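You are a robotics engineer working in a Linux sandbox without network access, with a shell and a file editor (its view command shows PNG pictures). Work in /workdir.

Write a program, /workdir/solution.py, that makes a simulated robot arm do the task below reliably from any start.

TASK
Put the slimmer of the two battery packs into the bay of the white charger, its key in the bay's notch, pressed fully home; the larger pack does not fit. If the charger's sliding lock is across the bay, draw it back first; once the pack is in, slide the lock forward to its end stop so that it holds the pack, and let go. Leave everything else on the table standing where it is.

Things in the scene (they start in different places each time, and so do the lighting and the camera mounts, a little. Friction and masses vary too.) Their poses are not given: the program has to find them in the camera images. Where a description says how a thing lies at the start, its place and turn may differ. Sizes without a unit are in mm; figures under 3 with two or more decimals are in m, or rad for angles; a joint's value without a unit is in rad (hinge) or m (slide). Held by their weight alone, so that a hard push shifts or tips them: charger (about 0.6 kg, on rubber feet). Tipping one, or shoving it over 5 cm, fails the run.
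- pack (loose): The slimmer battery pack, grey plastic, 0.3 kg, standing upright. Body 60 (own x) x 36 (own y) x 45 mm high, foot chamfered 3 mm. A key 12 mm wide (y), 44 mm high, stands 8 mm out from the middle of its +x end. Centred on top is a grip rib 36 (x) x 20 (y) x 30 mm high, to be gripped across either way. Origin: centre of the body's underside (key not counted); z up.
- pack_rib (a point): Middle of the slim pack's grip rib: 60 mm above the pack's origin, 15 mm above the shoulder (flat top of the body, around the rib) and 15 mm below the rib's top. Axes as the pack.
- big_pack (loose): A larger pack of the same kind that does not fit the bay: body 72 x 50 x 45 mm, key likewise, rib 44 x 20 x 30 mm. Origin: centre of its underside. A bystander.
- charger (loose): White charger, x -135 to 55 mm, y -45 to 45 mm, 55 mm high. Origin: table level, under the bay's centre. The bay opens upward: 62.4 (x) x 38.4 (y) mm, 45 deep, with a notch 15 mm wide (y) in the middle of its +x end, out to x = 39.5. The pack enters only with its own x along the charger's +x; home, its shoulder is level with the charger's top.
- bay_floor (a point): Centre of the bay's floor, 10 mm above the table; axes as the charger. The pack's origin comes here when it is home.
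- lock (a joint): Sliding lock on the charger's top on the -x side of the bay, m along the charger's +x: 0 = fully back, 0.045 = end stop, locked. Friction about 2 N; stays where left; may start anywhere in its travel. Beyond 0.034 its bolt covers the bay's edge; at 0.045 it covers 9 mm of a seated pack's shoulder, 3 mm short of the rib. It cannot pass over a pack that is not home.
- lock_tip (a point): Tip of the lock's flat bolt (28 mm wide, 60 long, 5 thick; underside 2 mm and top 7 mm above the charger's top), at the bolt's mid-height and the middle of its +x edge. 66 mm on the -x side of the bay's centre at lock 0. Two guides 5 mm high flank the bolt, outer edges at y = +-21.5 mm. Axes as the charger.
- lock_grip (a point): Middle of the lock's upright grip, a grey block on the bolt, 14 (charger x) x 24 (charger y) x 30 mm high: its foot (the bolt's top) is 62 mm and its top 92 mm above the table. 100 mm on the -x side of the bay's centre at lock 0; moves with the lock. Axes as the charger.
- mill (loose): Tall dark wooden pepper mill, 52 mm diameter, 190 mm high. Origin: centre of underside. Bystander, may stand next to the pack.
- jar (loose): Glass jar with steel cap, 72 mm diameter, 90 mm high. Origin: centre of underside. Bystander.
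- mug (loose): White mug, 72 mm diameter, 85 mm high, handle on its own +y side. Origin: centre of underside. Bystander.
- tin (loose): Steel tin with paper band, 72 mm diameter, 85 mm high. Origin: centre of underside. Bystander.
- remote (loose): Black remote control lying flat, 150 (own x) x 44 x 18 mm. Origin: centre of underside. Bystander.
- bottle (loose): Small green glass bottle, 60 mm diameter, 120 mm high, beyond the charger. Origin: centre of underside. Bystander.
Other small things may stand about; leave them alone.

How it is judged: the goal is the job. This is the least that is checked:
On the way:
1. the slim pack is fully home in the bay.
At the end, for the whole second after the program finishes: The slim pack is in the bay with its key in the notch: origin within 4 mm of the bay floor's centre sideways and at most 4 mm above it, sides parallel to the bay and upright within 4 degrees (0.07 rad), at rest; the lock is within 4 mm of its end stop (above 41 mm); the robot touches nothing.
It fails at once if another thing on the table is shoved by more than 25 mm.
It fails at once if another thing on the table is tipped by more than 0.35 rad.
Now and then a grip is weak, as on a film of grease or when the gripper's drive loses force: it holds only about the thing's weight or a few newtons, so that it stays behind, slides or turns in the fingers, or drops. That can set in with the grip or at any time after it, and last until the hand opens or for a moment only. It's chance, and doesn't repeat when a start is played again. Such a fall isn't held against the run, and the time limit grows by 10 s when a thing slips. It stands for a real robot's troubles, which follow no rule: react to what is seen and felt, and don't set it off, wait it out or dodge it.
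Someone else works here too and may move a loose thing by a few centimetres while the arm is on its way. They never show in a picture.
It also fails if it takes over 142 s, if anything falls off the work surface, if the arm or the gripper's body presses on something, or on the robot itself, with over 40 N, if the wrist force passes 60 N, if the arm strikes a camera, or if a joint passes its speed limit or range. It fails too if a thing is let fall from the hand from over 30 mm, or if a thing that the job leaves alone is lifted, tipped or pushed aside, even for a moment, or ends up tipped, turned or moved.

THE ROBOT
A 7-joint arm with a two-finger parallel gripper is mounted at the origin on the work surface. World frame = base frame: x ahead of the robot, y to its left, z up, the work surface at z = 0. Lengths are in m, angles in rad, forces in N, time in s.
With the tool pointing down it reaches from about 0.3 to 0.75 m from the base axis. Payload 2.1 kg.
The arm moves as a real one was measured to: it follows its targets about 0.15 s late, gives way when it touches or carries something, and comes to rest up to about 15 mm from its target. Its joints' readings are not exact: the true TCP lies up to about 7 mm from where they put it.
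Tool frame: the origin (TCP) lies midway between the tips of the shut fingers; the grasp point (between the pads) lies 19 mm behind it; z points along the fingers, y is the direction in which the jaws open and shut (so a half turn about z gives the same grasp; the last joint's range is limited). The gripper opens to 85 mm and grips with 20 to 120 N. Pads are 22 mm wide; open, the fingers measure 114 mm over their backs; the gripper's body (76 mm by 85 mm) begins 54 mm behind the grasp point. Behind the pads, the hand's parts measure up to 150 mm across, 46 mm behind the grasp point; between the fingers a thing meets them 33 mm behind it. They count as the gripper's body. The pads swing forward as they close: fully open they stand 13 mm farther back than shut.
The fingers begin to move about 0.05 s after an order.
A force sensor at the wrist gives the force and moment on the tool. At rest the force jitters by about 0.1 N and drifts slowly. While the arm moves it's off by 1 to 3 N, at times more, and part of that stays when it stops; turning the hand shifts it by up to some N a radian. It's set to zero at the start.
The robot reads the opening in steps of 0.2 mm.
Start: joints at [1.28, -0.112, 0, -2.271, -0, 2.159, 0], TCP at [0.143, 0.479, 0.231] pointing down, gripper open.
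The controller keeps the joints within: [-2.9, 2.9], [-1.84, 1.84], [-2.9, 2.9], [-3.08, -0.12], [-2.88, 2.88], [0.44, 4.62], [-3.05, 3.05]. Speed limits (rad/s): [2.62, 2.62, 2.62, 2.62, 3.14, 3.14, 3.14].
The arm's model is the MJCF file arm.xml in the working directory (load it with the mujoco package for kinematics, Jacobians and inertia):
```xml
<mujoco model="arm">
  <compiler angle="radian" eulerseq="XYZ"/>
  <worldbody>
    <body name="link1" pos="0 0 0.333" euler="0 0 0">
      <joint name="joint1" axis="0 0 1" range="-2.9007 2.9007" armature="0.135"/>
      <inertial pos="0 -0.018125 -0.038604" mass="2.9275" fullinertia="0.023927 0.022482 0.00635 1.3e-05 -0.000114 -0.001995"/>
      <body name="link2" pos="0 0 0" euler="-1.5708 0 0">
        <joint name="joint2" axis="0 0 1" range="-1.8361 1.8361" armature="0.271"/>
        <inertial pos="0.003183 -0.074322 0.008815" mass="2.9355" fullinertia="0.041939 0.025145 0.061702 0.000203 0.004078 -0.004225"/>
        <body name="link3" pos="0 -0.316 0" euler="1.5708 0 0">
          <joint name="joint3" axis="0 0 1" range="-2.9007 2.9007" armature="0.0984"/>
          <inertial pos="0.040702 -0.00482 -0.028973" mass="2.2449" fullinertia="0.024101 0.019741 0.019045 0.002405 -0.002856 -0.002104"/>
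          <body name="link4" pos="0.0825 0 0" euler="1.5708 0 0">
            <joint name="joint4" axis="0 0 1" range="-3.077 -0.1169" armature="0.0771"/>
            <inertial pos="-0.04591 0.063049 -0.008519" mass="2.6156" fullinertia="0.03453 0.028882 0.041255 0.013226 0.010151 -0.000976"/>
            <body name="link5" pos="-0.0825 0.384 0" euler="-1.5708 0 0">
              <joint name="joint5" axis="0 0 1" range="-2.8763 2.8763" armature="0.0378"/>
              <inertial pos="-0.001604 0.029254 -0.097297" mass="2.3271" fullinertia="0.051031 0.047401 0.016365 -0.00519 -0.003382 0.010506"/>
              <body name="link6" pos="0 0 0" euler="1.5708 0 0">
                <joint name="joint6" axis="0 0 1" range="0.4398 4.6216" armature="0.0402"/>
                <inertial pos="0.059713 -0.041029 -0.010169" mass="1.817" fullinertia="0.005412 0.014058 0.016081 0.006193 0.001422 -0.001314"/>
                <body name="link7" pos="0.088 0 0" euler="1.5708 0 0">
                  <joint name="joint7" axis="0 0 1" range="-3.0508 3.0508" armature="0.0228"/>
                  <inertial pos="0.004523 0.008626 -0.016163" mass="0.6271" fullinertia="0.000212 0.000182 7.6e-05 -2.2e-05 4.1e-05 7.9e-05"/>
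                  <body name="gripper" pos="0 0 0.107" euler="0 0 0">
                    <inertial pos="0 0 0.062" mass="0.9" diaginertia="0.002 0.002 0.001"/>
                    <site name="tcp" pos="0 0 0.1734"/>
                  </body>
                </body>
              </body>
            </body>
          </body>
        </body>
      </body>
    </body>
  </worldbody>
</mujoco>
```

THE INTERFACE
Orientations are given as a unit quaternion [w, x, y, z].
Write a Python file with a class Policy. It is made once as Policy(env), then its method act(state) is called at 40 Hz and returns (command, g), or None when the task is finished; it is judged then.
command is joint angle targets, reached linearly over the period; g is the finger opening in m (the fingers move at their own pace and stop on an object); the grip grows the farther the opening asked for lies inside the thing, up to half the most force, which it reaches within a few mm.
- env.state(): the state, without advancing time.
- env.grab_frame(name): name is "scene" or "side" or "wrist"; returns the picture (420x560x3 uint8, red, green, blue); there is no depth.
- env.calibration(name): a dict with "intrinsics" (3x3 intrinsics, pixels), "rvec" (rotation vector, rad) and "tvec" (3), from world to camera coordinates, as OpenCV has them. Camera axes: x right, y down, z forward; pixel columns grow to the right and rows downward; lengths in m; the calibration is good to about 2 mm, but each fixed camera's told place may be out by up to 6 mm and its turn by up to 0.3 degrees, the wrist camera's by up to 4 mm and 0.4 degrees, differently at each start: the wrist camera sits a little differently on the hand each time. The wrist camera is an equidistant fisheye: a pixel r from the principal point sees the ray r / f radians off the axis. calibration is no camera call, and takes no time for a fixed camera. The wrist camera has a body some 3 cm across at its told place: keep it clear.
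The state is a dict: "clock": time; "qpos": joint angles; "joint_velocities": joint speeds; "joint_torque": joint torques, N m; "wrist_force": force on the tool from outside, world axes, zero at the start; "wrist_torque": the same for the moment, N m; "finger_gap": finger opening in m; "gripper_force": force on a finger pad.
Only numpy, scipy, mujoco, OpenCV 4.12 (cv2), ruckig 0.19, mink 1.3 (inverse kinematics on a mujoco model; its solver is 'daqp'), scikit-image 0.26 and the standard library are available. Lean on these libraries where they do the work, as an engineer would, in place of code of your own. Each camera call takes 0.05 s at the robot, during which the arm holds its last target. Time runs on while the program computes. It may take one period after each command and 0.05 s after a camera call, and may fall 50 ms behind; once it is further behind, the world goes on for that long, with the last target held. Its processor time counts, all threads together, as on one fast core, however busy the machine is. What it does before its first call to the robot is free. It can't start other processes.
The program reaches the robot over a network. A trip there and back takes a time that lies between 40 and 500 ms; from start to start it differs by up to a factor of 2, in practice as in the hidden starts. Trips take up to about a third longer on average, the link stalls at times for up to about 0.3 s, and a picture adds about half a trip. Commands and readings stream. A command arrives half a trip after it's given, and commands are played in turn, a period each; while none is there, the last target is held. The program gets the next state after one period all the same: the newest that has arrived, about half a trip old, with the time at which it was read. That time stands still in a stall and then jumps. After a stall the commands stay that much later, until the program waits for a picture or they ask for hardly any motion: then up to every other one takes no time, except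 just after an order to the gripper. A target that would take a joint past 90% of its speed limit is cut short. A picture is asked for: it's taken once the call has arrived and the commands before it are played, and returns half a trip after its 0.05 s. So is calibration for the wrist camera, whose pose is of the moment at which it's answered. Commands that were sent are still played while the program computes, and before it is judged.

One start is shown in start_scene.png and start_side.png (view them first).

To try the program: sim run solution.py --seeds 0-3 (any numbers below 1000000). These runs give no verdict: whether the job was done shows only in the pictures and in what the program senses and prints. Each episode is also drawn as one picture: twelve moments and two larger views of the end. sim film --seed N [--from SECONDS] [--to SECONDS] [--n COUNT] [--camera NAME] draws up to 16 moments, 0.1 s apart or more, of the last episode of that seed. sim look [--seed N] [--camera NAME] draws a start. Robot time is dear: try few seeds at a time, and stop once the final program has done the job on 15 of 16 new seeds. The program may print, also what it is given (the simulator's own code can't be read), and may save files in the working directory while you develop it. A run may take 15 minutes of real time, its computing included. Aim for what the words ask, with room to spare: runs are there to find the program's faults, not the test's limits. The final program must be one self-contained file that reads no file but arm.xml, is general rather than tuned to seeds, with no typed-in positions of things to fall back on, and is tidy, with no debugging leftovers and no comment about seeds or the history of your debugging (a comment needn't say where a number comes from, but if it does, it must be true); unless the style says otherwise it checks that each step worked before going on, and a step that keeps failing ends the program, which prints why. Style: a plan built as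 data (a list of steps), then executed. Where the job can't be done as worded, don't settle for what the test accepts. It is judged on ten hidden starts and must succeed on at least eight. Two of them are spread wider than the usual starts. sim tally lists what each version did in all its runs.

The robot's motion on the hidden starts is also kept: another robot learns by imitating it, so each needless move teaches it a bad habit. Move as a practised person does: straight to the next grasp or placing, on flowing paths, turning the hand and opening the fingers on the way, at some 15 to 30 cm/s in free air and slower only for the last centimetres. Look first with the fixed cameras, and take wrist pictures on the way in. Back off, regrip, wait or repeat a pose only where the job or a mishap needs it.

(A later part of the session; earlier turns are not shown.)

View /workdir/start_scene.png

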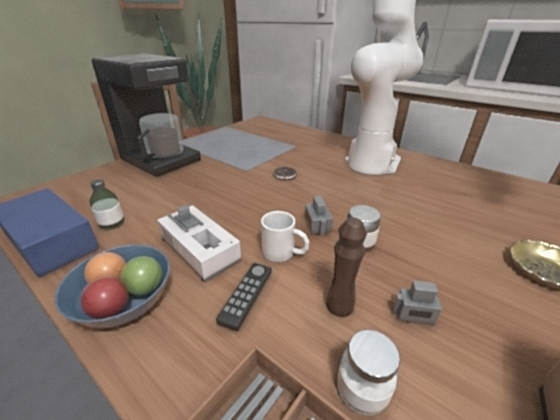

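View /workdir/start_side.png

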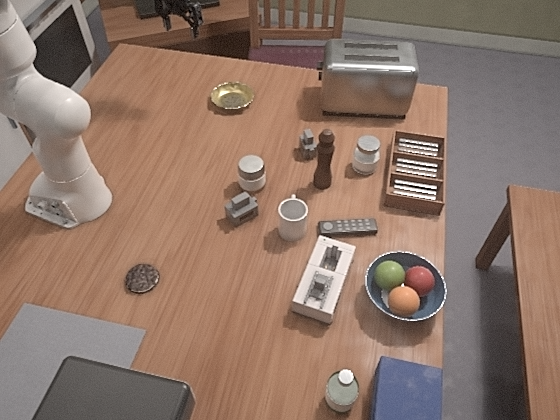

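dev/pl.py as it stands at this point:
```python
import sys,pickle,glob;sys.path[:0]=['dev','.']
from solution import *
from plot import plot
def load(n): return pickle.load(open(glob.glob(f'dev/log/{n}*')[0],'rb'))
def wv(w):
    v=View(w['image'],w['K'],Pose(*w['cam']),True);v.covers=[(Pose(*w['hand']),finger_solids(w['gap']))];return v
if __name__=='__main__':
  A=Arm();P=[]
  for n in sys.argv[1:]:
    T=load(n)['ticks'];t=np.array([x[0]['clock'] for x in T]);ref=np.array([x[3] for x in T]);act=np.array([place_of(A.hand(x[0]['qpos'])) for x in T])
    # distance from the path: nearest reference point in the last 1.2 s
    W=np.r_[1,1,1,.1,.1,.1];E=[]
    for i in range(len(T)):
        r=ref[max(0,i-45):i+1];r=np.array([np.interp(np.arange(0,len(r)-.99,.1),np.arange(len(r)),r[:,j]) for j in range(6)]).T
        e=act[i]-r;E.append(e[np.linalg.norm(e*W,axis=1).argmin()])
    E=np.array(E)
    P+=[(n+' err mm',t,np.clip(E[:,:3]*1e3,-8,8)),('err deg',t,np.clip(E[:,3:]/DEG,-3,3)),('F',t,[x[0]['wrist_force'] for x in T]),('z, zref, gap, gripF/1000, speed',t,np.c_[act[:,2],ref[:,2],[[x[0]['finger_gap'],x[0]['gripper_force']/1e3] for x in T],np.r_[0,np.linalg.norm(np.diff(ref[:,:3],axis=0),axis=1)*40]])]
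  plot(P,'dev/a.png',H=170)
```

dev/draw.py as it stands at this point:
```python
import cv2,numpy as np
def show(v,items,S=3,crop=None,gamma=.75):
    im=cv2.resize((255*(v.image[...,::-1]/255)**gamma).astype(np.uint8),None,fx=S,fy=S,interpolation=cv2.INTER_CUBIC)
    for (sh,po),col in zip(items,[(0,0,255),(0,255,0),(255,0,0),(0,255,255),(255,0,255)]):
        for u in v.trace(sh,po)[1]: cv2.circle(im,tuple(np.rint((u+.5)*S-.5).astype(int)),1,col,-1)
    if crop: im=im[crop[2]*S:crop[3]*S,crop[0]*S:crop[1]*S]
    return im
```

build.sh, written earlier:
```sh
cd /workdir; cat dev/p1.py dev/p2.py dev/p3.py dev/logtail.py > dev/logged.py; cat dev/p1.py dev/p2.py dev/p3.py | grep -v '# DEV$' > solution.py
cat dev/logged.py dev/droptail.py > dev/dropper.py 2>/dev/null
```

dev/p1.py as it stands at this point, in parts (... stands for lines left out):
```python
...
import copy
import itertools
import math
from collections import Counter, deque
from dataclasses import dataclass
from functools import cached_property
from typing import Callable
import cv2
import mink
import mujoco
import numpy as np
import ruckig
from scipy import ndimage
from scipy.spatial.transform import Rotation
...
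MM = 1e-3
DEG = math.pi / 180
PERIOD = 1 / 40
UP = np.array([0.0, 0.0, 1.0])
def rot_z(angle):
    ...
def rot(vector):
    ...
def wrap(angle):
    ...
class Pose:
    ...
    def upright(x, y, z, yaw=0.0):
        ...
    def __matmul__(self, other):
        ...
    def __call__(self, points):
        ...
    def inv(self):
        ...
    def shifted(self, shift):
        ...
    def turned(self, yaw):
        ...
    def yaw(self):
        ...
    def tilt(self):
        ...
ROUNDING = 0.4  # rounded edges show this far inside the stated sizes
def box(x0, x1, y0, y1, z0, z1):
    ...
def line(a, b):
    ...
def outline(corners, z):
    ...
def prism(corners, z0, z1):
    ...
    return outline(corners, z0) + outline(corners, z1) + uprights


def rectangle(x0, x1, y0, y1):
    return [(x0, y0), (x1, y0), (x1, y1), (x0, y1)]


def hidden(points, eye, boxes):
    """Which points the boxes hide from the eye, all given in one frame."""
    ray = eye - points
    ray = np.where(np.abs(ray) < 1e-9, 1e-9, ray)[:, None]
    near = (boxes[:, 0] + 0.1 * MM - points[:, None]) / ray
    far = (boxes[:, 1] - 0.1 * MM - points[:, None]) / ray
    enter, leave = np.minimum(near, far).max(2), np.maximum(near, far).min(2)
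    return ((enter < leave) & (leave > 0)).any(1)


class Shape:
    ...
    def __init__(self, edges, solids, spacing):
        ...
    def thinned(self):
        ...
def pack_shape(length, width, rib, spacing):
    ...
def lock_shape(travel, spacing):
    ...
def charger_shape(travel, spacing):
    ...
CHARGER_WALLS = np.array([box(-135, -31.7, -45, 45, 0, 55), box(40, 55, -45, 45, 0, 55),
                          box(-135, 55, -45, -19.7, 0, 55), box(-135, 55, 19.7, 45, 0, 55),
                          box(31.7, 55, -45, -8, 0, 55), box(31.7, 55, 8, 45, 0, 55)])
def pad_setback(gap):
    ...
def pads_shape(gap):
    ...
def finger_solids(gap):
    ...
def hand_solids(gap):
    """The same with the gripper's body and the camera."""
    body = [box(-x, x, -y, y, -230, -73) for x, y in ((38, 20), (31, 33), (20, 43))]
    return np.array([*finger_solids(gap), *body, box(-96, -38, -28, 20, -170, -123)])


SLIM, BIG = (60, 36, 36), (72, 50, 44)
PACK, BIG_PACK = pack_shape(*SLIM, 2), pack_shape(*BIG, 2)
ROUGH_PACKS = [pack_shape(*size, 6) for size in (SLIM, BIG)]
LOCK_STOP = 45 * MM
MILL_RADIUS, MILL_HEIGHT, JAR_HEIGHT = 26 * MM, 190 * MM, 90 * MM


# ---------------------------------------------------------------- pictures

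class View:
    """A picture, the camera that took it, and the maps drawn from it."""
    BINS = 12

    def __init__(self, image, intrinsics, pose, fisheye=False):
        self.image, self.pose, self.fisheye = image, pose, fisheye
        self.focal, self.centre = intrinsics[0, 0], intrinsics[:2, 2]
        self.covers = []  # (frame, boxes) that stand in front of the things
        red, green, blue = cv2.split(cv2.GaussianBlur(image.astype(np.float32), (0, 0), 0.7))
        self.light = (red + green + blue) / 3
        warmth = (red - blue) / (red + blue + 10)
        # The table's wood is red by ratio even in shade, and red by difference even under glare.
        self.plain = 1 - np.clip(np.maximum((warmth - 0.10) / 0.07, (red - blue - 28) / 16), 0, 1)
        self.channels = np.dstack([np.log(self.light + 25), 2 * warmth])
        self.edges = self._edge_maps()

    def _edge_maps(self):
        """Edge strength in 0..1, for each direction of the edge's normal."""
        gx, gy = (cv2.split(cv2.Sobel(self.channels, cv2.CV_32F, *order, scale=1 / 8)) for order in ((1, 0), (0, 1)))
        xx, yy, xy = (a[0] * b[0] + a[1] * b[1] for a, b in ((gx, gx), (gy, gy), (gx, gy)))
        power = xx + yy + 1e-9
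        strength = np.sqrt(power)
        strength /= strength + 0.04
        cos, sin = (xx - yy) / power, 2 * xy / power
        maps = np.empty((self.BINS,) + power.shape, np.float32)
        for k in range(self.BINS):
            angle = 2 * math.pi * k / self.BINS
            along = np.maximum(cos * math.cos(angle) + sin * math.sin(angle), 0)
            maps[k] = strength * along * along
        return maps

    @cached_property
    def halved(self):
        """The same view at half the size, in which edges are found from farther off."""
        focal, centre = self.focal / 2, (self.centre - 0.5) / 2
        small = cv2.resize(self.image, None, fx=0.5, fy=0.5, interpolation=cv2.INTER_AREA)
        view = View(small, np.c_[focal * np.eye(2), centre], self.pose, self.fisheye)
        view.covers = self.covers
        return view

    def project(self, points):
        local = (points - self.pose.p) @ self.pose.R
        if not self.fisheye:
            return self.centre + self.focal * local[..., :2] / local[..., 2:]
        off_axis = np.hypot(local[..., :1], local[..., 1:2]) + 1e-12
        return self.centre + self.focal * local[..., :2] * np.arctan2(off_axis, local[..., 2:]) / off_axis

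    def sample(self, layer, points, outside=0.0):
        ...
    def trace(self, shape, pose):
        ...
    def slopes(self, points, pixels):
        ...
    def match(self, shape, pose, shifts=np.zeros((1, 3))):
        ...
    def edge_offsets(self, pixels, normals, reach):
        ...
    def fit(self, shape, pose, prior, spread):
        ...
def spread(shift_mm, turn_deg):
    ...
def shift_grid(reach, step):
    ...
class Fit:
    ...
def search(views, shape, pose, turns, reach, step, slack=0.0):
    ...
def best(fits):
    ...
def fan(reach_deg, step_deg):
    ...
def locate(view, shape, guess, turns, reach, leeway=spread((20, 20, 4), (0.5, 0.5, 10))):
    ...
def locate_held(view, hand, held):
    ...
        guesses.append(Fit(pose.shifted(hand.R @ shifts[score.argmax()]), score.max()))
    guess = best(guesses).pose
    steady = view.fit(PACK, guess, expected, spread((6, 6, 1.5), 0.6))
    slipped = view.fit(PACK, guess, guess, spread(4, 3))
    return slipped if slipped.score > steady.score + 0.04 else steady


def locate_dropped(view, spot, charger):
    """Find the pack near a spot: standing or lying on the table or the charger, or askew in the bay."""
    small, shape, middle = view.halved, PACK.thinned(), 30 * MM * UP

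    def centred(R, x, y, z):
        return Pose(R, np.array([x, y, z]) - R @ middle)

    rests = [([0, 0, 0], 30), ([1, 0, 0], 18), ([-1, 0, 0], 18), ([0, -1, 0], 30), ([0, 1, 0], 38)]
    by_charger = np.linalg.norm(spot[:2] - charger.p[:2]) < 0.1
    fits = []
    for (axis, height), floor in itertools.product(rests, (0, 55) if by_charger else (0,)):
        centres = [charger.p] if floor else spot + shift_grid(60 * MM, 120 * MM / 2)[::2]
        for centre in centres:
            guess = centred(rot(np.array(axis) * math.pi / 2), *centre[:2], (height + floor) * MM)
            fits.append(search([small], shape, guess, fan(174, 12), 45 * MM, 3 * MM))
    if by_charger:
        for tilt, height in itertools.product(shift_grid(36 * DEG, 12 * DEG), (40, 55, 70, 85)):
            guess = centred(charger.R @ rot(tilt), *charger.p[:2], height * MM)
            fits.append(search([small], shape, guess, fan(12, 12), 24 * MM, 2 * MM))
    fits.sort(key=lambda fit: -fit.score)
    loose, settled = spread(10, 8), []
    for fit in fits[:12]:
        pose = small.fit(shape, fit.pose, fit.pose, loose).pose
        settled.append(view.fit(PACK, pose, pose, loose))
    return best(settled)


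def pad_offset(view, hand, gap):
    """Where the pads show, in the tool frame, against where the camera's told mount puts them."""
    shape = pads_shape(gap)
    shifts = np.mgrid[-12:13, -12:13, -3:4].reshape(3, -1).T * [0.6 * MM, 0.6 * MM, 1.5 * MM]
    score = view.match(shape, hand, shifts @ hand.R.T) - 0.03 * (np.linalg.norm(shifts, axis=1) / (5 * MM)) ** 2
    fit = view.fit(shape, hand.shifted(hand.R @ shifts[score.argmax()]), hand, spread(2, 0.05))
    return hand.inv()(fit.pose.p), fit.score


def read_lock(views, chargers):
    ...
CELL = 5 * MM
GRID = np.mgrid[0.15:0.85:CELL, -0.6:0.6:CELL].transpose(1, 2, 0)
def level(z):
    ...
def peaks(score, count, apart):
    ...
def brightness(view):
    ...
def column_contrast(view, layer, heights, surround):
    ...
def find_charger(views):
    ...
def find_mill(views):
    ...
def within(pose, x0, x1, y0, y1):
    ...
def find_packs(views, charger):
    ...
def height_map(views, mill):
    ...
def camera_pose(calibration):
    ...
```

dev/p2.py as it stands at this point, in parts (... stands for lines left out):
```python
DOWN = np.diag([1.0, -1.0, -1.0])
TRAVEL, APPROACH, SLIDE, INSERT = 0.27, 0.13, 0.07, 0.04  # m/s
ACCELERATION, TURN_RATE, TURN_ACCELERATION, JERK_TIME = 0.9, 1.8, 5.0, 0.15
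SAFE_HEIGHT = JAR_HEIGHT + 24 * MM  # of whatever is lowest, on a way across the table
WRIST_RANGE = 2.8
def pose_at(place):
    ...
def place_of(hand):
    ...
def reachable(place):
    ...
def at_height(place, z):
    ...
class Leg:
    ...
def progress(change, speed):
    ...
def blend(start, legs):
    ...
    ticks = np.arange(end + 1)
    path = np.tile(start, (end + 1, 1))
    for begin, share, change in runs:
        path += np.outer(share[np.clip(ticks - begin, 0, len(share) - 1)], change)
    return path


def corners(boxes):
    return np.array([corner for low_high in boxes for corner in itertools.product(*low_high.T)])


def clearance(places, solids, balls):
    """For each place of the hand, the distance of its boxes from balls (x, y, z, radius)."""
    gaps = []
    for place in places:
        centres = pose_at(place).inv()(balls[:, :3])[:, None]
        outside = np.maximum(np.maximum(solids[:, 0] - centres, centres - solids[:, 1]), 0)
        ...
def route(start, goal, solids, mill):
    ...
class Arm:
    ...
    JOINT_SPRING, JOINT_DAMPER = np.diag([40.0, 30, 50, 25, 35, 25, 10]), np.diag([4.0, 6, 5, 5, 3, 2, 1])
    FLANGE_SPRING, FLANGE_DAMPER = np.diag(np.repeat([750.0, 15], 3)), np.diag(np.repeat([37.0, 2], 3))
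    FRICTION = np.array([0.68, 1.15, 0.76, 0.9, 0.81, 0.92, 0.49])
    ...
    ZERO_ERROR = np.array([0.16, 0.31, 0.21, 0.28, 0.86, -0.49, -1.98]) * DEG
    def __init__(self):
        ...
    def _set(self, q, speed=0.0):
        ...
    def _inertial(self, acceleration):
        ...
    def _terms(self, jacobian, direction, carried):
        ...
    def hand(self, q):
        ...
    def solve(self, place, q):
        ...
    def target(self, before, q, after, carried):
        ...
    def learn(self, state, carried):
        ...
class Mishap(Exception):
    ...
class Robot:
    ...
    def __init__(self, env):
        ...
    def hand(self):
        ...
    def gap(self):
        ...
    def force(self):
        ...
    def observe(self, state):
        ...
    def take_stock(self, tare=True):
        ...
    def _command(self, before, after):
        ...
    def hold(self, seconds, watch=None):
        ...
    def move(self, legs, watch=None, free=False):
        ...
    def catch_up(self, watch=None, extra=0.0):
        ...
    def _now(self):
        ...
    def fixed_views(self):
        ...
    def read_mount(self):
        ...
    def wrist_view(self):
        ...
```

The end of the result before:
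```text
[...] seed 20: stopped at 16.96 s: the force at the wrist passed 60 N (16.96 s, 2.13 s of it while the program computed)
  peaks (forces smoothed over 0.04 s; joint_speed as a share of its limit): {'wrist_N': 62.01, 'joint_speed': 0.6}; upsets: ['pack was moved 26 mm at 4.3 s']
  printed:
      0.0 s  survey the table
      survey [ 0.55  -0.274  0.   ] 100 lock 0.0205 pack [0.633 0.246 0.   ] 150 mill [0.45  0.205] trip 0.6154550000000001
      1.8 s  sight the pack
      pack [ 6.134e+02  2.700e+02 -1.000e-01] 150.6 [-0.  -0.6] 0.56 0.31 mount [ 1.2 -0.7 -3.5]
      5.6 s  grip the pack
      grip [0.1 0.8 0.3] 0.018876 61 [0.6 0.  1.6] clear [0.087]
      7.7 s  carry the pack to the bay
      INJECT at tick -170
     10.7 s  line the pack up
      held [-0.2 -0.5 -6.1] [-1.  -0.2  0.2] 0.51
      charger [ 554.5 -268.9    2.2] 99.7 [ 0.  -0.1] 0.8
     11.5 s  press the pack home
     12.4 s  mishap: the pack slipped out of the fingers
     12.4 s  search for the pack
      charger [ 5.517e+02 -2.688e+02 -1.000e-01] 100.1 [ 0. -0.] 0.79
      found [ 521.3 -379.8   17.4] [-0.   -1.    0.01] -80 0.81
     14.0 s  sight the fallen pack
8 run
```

```bash
cd /workdir; cat > dev/t8.py <<'E'
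from pl import *
T=[]
for n in sys.argv[1:]:
    W=[w for w in load(n)['wrist'] if w['gap']>.08][:2]
    for w in W:
        im=w['image'][...,::-1].copy();cv2.putText(im,f"{n} {w['t']:.1f}",(5,20),0,.6,(255,255,255),2);T.append(im)
while len(T)%3:T.append(T[0]*0)
cv2.imwrite('dev/a.png',np.vstack([np.hstack(T[i:i+3]) for i in range(0,len(T),3)]))
E
python dev/t8.py 214685.43 214685.15 214669 214655 214704 214762; ls pics | grep film | tail -8
```

View /workdir/dev/a.png

```text
film_56_13.png
film_56_14.png
film_56_15.png
film_56_16.png
film_56_17.png
film_56_18.png
film_56_19.png
film_56_20.png
```

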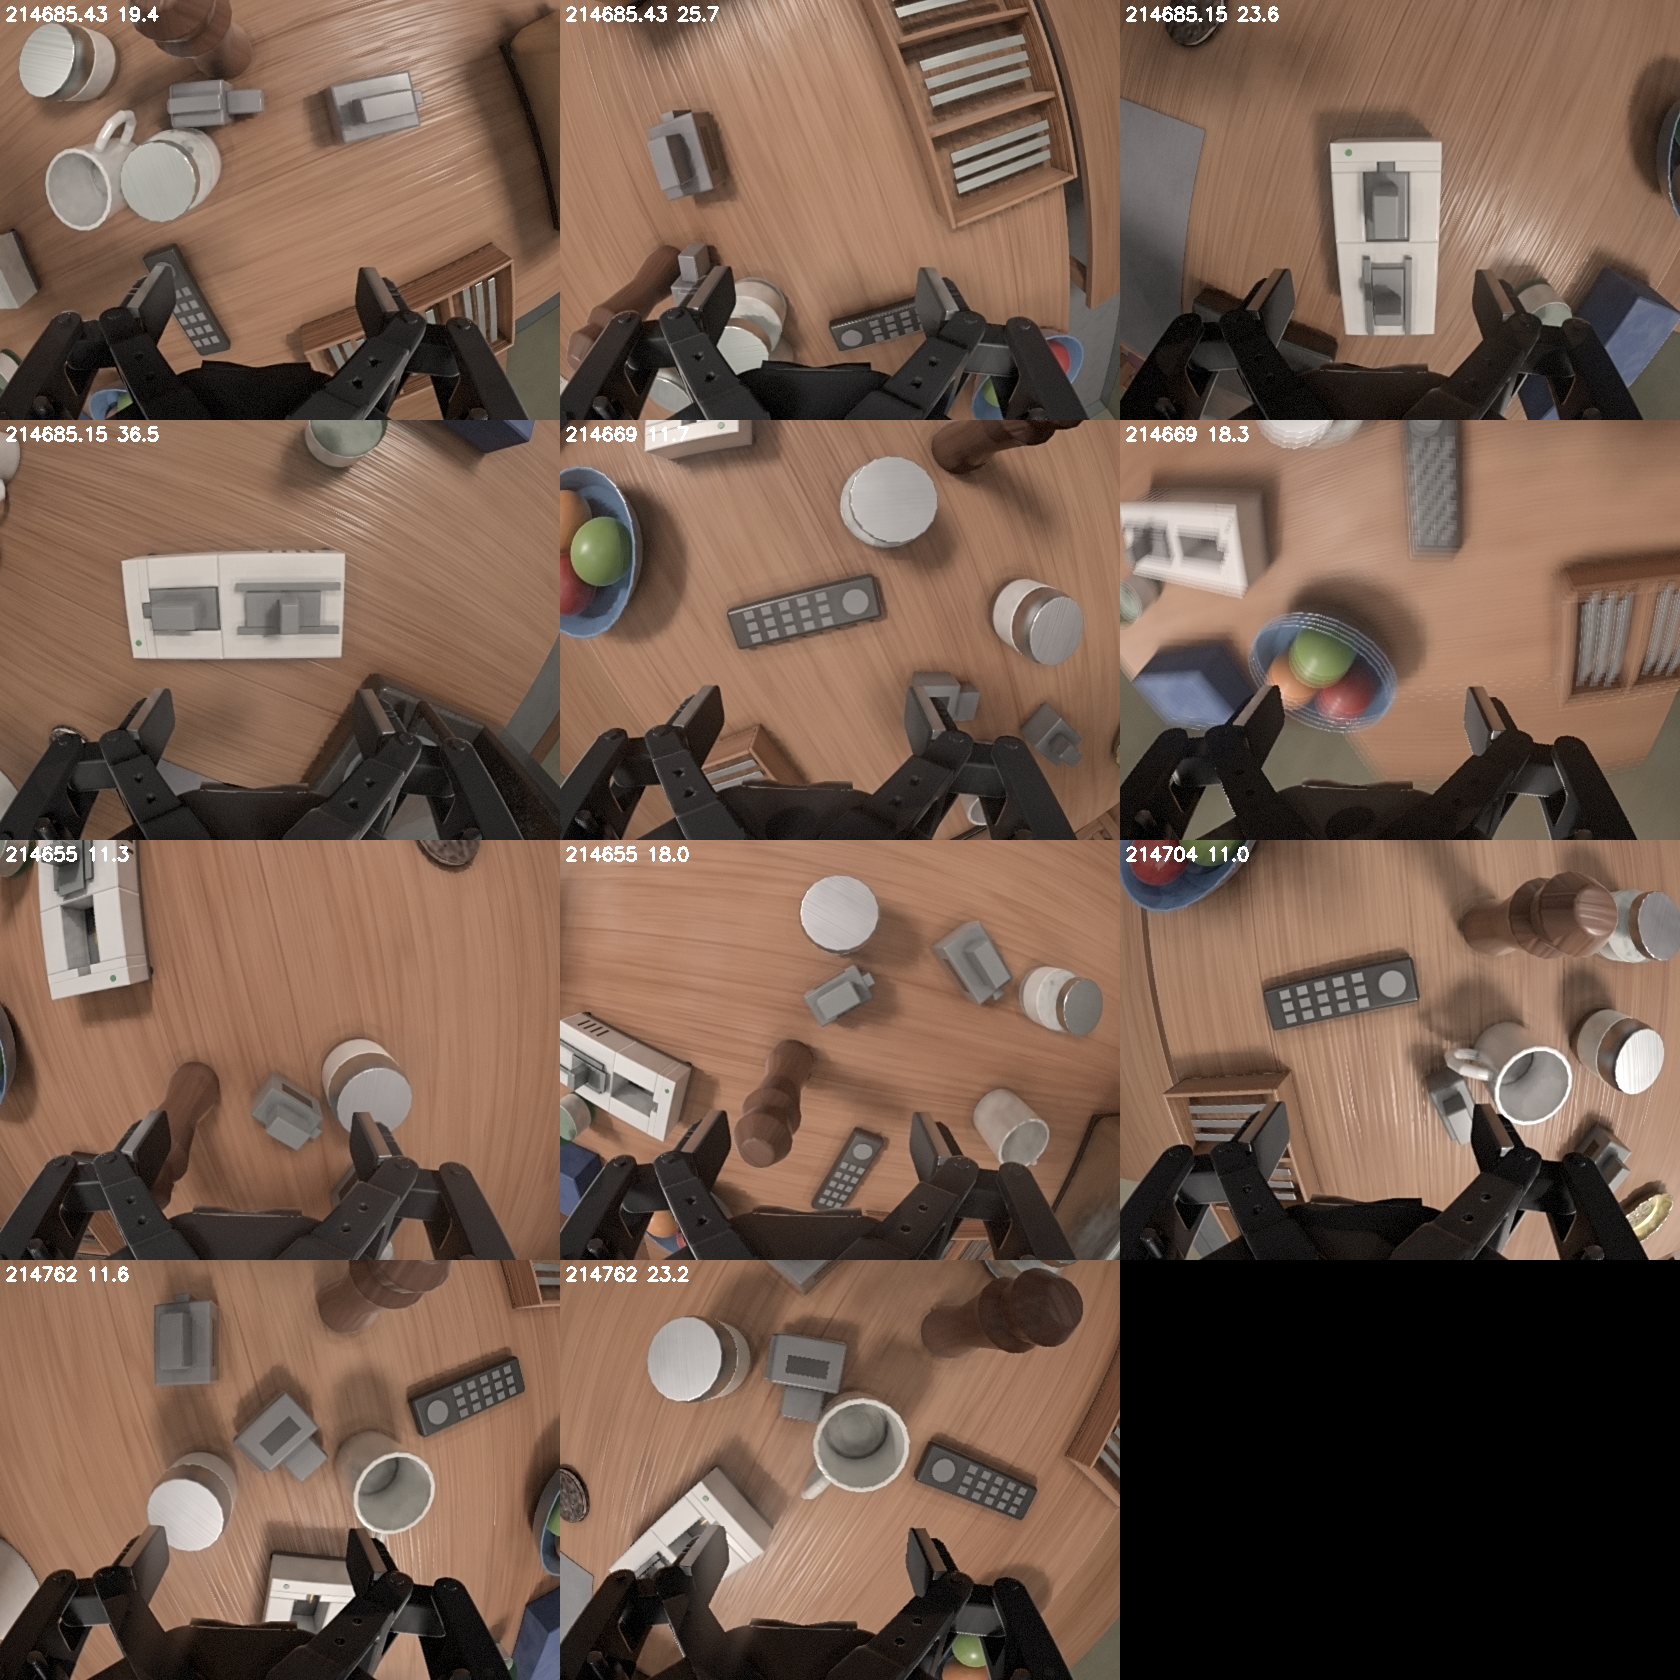

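```bash
cd /workdir; sim film --seed 18 --from 16.6 --to 19.0 --n 8 --camera wrist; sim film --seed 20 --from 11.4 --to 14 --n 8 --camera wrist; python - <<'E'
import cv2,glob,os,numpy as np
f=sorted(glob.glob('/workdir/pics/*'),key=os.path.getmtime)[-2:];print(f)
cv2.imwrite('/workdir/dev/a.png',np.vstack([cv2.imread(x) for x in f]))
E
```

View /workdir/dev/a.png

```text
picture: /workdir/pics/part_0_18.png
picture: /workdir/pics/part_1_20.png
['/workdir/pics/part_0_18.png', '/workdir/pics/part_1_20.png']
```

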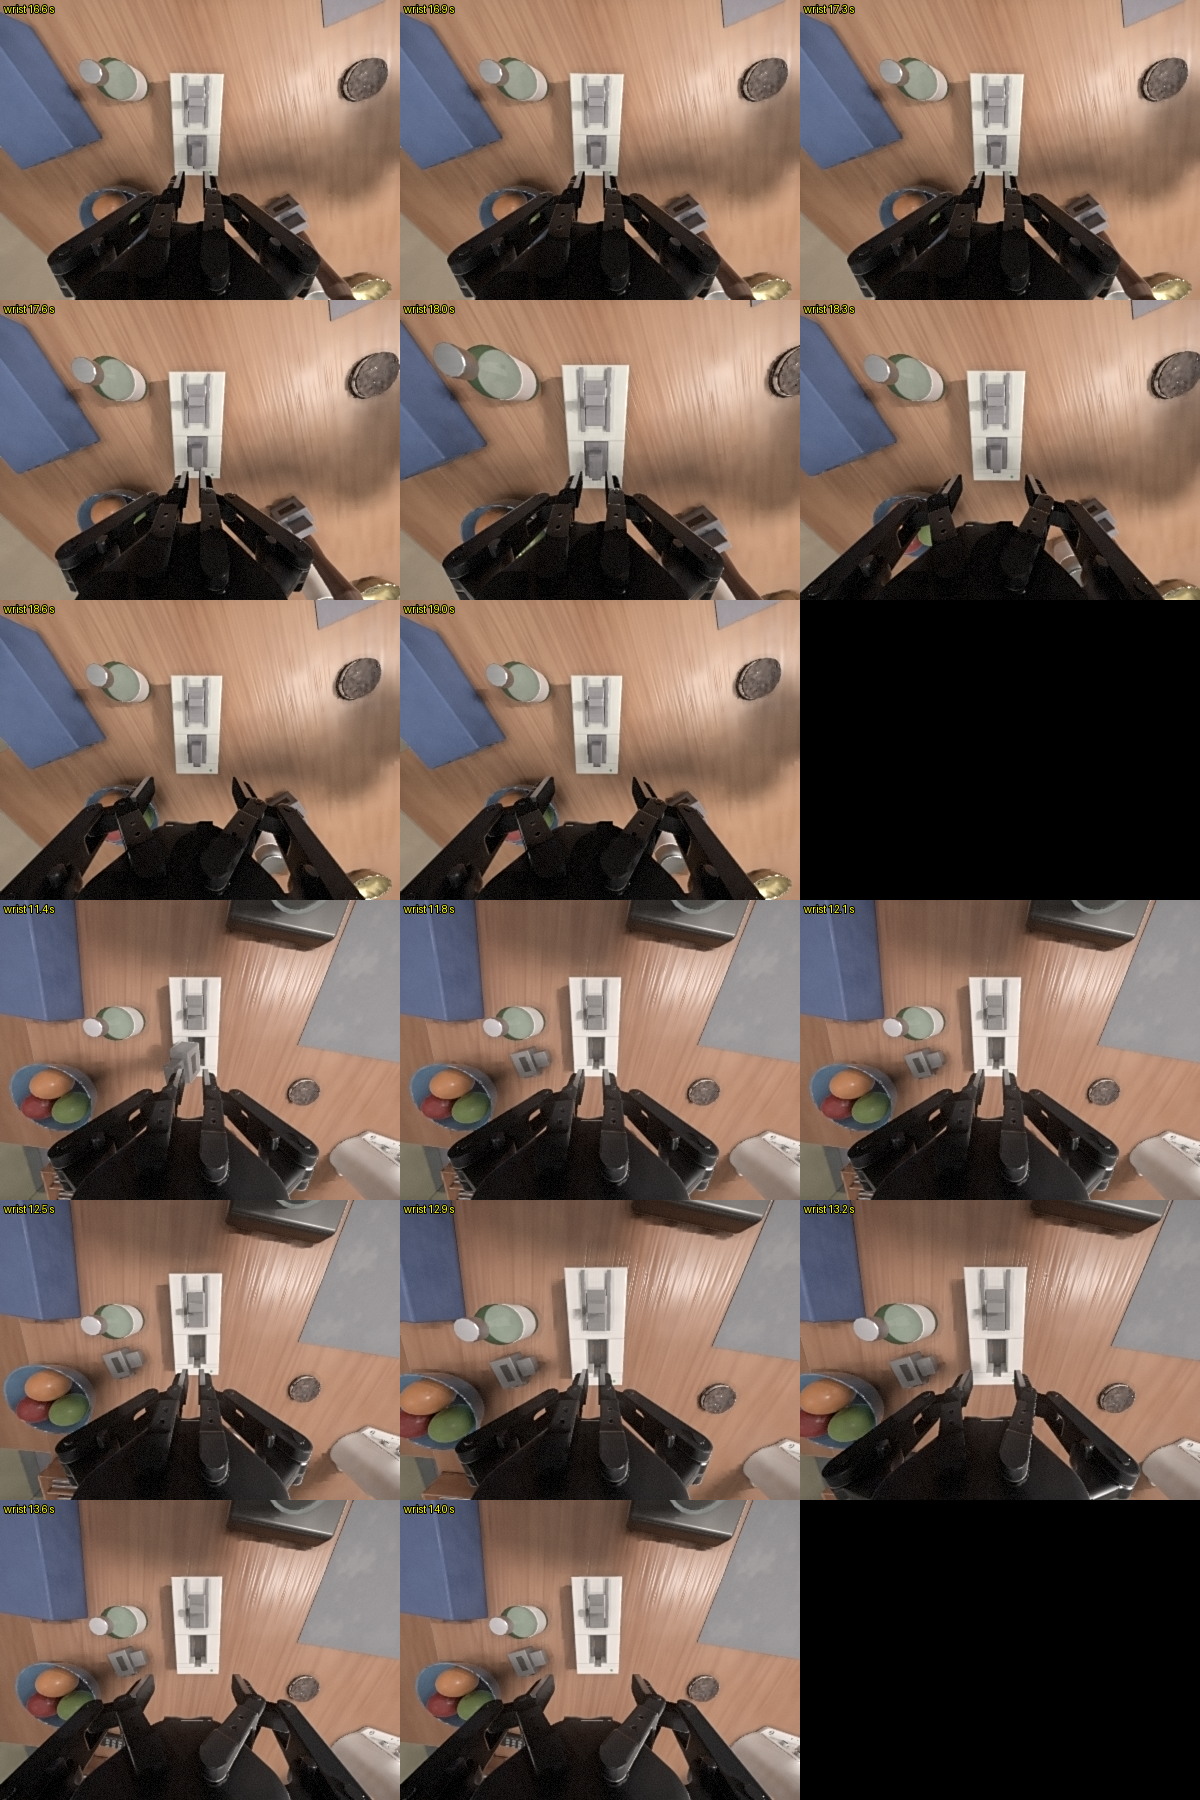

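```bash
cd /workdir; python - <<'E'
s=open('dev/p1.py').read()
a=s.index('def locate_dropped');b=s.index('def pad_offset')
s=s[:a]+'''def likeness(view, pose):
    """How surely the slim pack shows at a pose, 0..1: its outline must be an edge and its inside grey."""
    inside = np.zeros(view.light.shape, np.uint8)
    for solid in PACK.solids:
        cv2.fillConvexPoly(inside, cv2.convexHull(np.int32(np.rint(view.project(pose(corners([solid])))))), 1)
    _, pixels, normals, length = view.trace(PACK, pose)
    sides = [np.int32(np.rint(pixels + step * normals)) for step in (-3, 3)]
    rim = ~np.logical_and(*(inside[side[:, 1], side[:, 0]] for side in sides))
    if rim.sum() < 60:
        return 0.0
    offsets, strength = view.edge_offsets(pixels[rim], normals[rim], 2)
    found = np.clip(strength / 0.07, 0, 1) * (np.abs(offsets) < 1.3)
    return float(np.average(found, weights=length[rim]) * view.grey[inside > 0].mean())


def locate_dropped(view, spot, charger):
    """Find the pack near a spot, standing or lying on the table or the charger, or askew in the bay."""
    small, shape, guesses = view.halved, PACK.thinned(), []

    def centred(R, xy, height):
        return Pose(R, np.r_[xy, height * MM] - R @ (30 * MM * UP))

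    grey = cv2.GaussianBlur(view.sample(view.grey, level(35 * MM)), (0, 0), 2.5)
    grey -= 1.5 * np.linalg.norm(GRID - spot[:2], axis=2) + within(charger, -135, 55, -45, 45)
    spots = [(GRID[cell], 0) for cell in peaks(grey, 6, 45 * MM)]
    if np.linalg.norm(spot[:2] - charger.p[:2]) < 0.1:
        spots += [(charger([x, 0, 0])[:2], 55) for x in (-20 * MM, 25 * MM)]
        askew = [search([small], shape, centred(charger.R @ rot(tilt), charger.p[:2], height), fan(12, 12), 20 * MM, 2 * MM)
                 for tilt in shift_grid(30 * DEG, 15 * DEG) for height in (72, 84)]
        guesses += [(fit, spread(8, 8)) for fit in sorted(askew, key=lambda fit: -fit.score)[:4]]
    for xy, floor in spots:
        rests = [search([small], shape, centred(rot(np.array(axis) * math.pi / 2), xy, floor + height), fan(174, 12), 27 * MM, 3 * MM)
                 for axis, height in (([0, 0, 0], 30), ([1, 0, 0], 18), ([-1, 0, 0], 18), ([0, -1, 0], 30), ([0, 1, 0], 38))]
        guesses += [(fit, spread(3, 1.5)) for fit in sorted(rests, key=lambda fit: -fit.score)[:3]]
    poses = [search([view], shape, fit.pose, fan(8, 2), 4 * MM, MM).pose for fit, _ in guesses]
    poses = [view.fit(PACK, pose, pose, leeway).pose for pose, (_, leeway) in zip(poses, guesses)]
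    return best(Fit(pose, likeness(view, pose)) for pose in poses)


'''+s[b:]
s=s.replace('''    def project(self, points):
        local''','''    @cached_property
    def grey(self):
        """Where the picture has the packs' colour: plain, and neither black nor white beside the table's wood."""
        share = self.light / np.median(self.light[self.plain < 0.5])
        return self.plain * np.clip((share - 0.3) / 0.12, 0, 1) * np.clip((1.5 - share) / 0.25, 0, 1)

    def project(self, points):
        local''')
c='''def corners(boxes):
    return np.array([corner for low_high in boxes for corner in itertools.product(*low_high.T)])


'''
s=s.replace('def hidden(',c+'def hidden(')
open('dev/p1.py','w').write(s)
s=open('dev/p2.py').read().replace(c,'');open('dev/p2.py','w').write(s)
E
sh dev/build.sh; cat > dev/t9.py <<'E'
from pl import *
from draw import show
import time
np.set_printoptions(precision=2,suppress=True,linewidth=150)
names=[f.split('/')[-1][:-4] for f in sorted(glob.glob('dev/log/*'))]
T=[];nom=[];bigs=[];seat=[];empty=[]
for n in names:
  L=load(n);first=True;W=L['wrist']
  for i,w in enumerate(W):
    v=wv(w);h=Pose(*w['hand']);ch=Pose(*w['charger'])
    if w['carrying']: continue
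    if np.linalg.norm(h.p[:2]-ch.p[:2])<.11 and float(n)<214600 or (n in('214685.15',) and w['gap']>.08):
        ch=locate(v,charger_shape(w['lock'],3),ch,fan(8,4),.02).pose;v.covers+=[(ch,CHARGER_WALLS),(ch,lock_shape(w['lock'],30).solids)]
        f=locate(v,PACK,ch@HOME,[0],2.5e-3,spread(2,1));(seat if i==len(W)-1 or w['gap']>.08 else empty).append((round(f.score,2),round(likeness(v,f.pose),2)))
    if w['gap']>.08:
        v.covers.append((ch,CHARGER_WALLS));t=time.process_time()
        f=locate_dropped(v,h.p,ch);print(n,w['t'],f.pose.p*1e3,f.pose.R[2],round(f.score,2),round(time.process_time()-t,2))
        im=show(v,[(PACK,f.pose)],1);cv2.putText(im,f'{f.score:.2f}',(5,25),0,1,(255,255,255),2);T.append(im)
    elif first and np.linalg.norm(h.p[:2]-w['pack'][1][:2])<.02:
        first=False;f=locate(v,PACK,Pose(*w['pack']),fan(175,10),.055);g=locate(v,PACK,f.pose,[math.pi],.01);nom.append([round(likeness(v,x.pose),2) for x in sorted([f,g],key=lambda f:-f.score)])
print('nominal',nom);print('seat',seat);print('empty',empty)
while len(T)%4:T.append(T[0]*0)
cv2.imwrite('dev/a.png',np.vstack([np.hstack(T[i:i+4]) for i in range(0,len(T),4)]))
E
OMP_NUM_THREADS=1 python dev/t9.py
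```

View /workdir/dev/a.png

```text
214655.48 11.2917 [475.75  57.28  -0.77] [ 0.01 -0.    1.  ] 0.76 1.26
214655.48 17.9917 [475.95  58.48  -0.87] [0.01 0.02 1.  ] 0.51 1.83
214669.83 11.675 [632.05  75.77  -0.78] [-0.01 -0.03  1.  ] 0.58 1.78
214669.83 18.2917 [565.65 200.97  37.88] [-1.    0.01 -0.01] 0.58 1.85
214669.83 24.125 [840.95 -27.12  36.95] [-1.  0. -0.] 0.64 1.55
214685.15 23.6 [ 520.56 -303.11   33.25] [-0.17  0.05  0.98] 0.64 3.15
214685.15 36.525 [ 525.09 -288.97   54.26] [0.53 0.29 0.8 ] 0.47 2.64
214685.43 19.4417 [507.89 167.93  37.37] [-1.    0.01 -0.01] 0.82 1.4
214685.43 25.725 [591.24 286.83  27.14] [1.   0.01 0.01] 0.28 1.08
214685.43 33.9833 [674.87  67.18  -1.73] [0.03 0.02 1.  ] 0.75 1.51
214685.43 40.6 [648.34  66.52   0.98] [-0.01 -0.    1.  ] 0.65 1.53
214704.60 11.0 [676.66  87.35   1.84] [-0.01  0.01  1.  ] 0.89 1.54
214762.56 11.575 [484.33 103.79  10.44] [ 0.02 -0.02  1.  ] 0.73 1.59
214762.56 23.2167 [650.6   83.9   -2.31] [-0. -0.  1.] 0.75 1.38
214762.56 30.2167 [434.04 193.18   3.47] [-0.03 -0.01  1.  ] 0.7 1.51
nominal [[0.84, 0.74], [0.87, 0.75], [0.69, 0.57], [0.84, 0.73], [0.84, 0.73], [0.67, 0.59], [0.82, 0.66], [0.79, 0.68], [0.77, 0.69], [0.78, 0.62], [0.76, 0.69], [0.73, 0.58], [0.76, 0.73], [0.75, 0.6], [0.87, 0.76], [0.77, 0.69], [0.82, 0.67], [0.71, 0.71], [0.75, 0.68], [0.77, 0.69], [0.74, 0.69]]
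seat [(0.52, 0.81), (0.58, 0.89), (0.61, 0.8), (0.53, 0.89), (0.53, 0.78), (0.5, 0.72), (0.5, 0.86), (0.53, 0.87), (0.54, 0.95), (0.59, 0.97), (0.51, 0.69), (0.53, 0.73), (0.55, 0.8), (0.4, 0.71)]
empty [(0.44, 0.66), (0.42, 0.0), (0.43, 0.55), (0.46, 0.0), (0.38, 0.61), (0.45, 0.0)]
```

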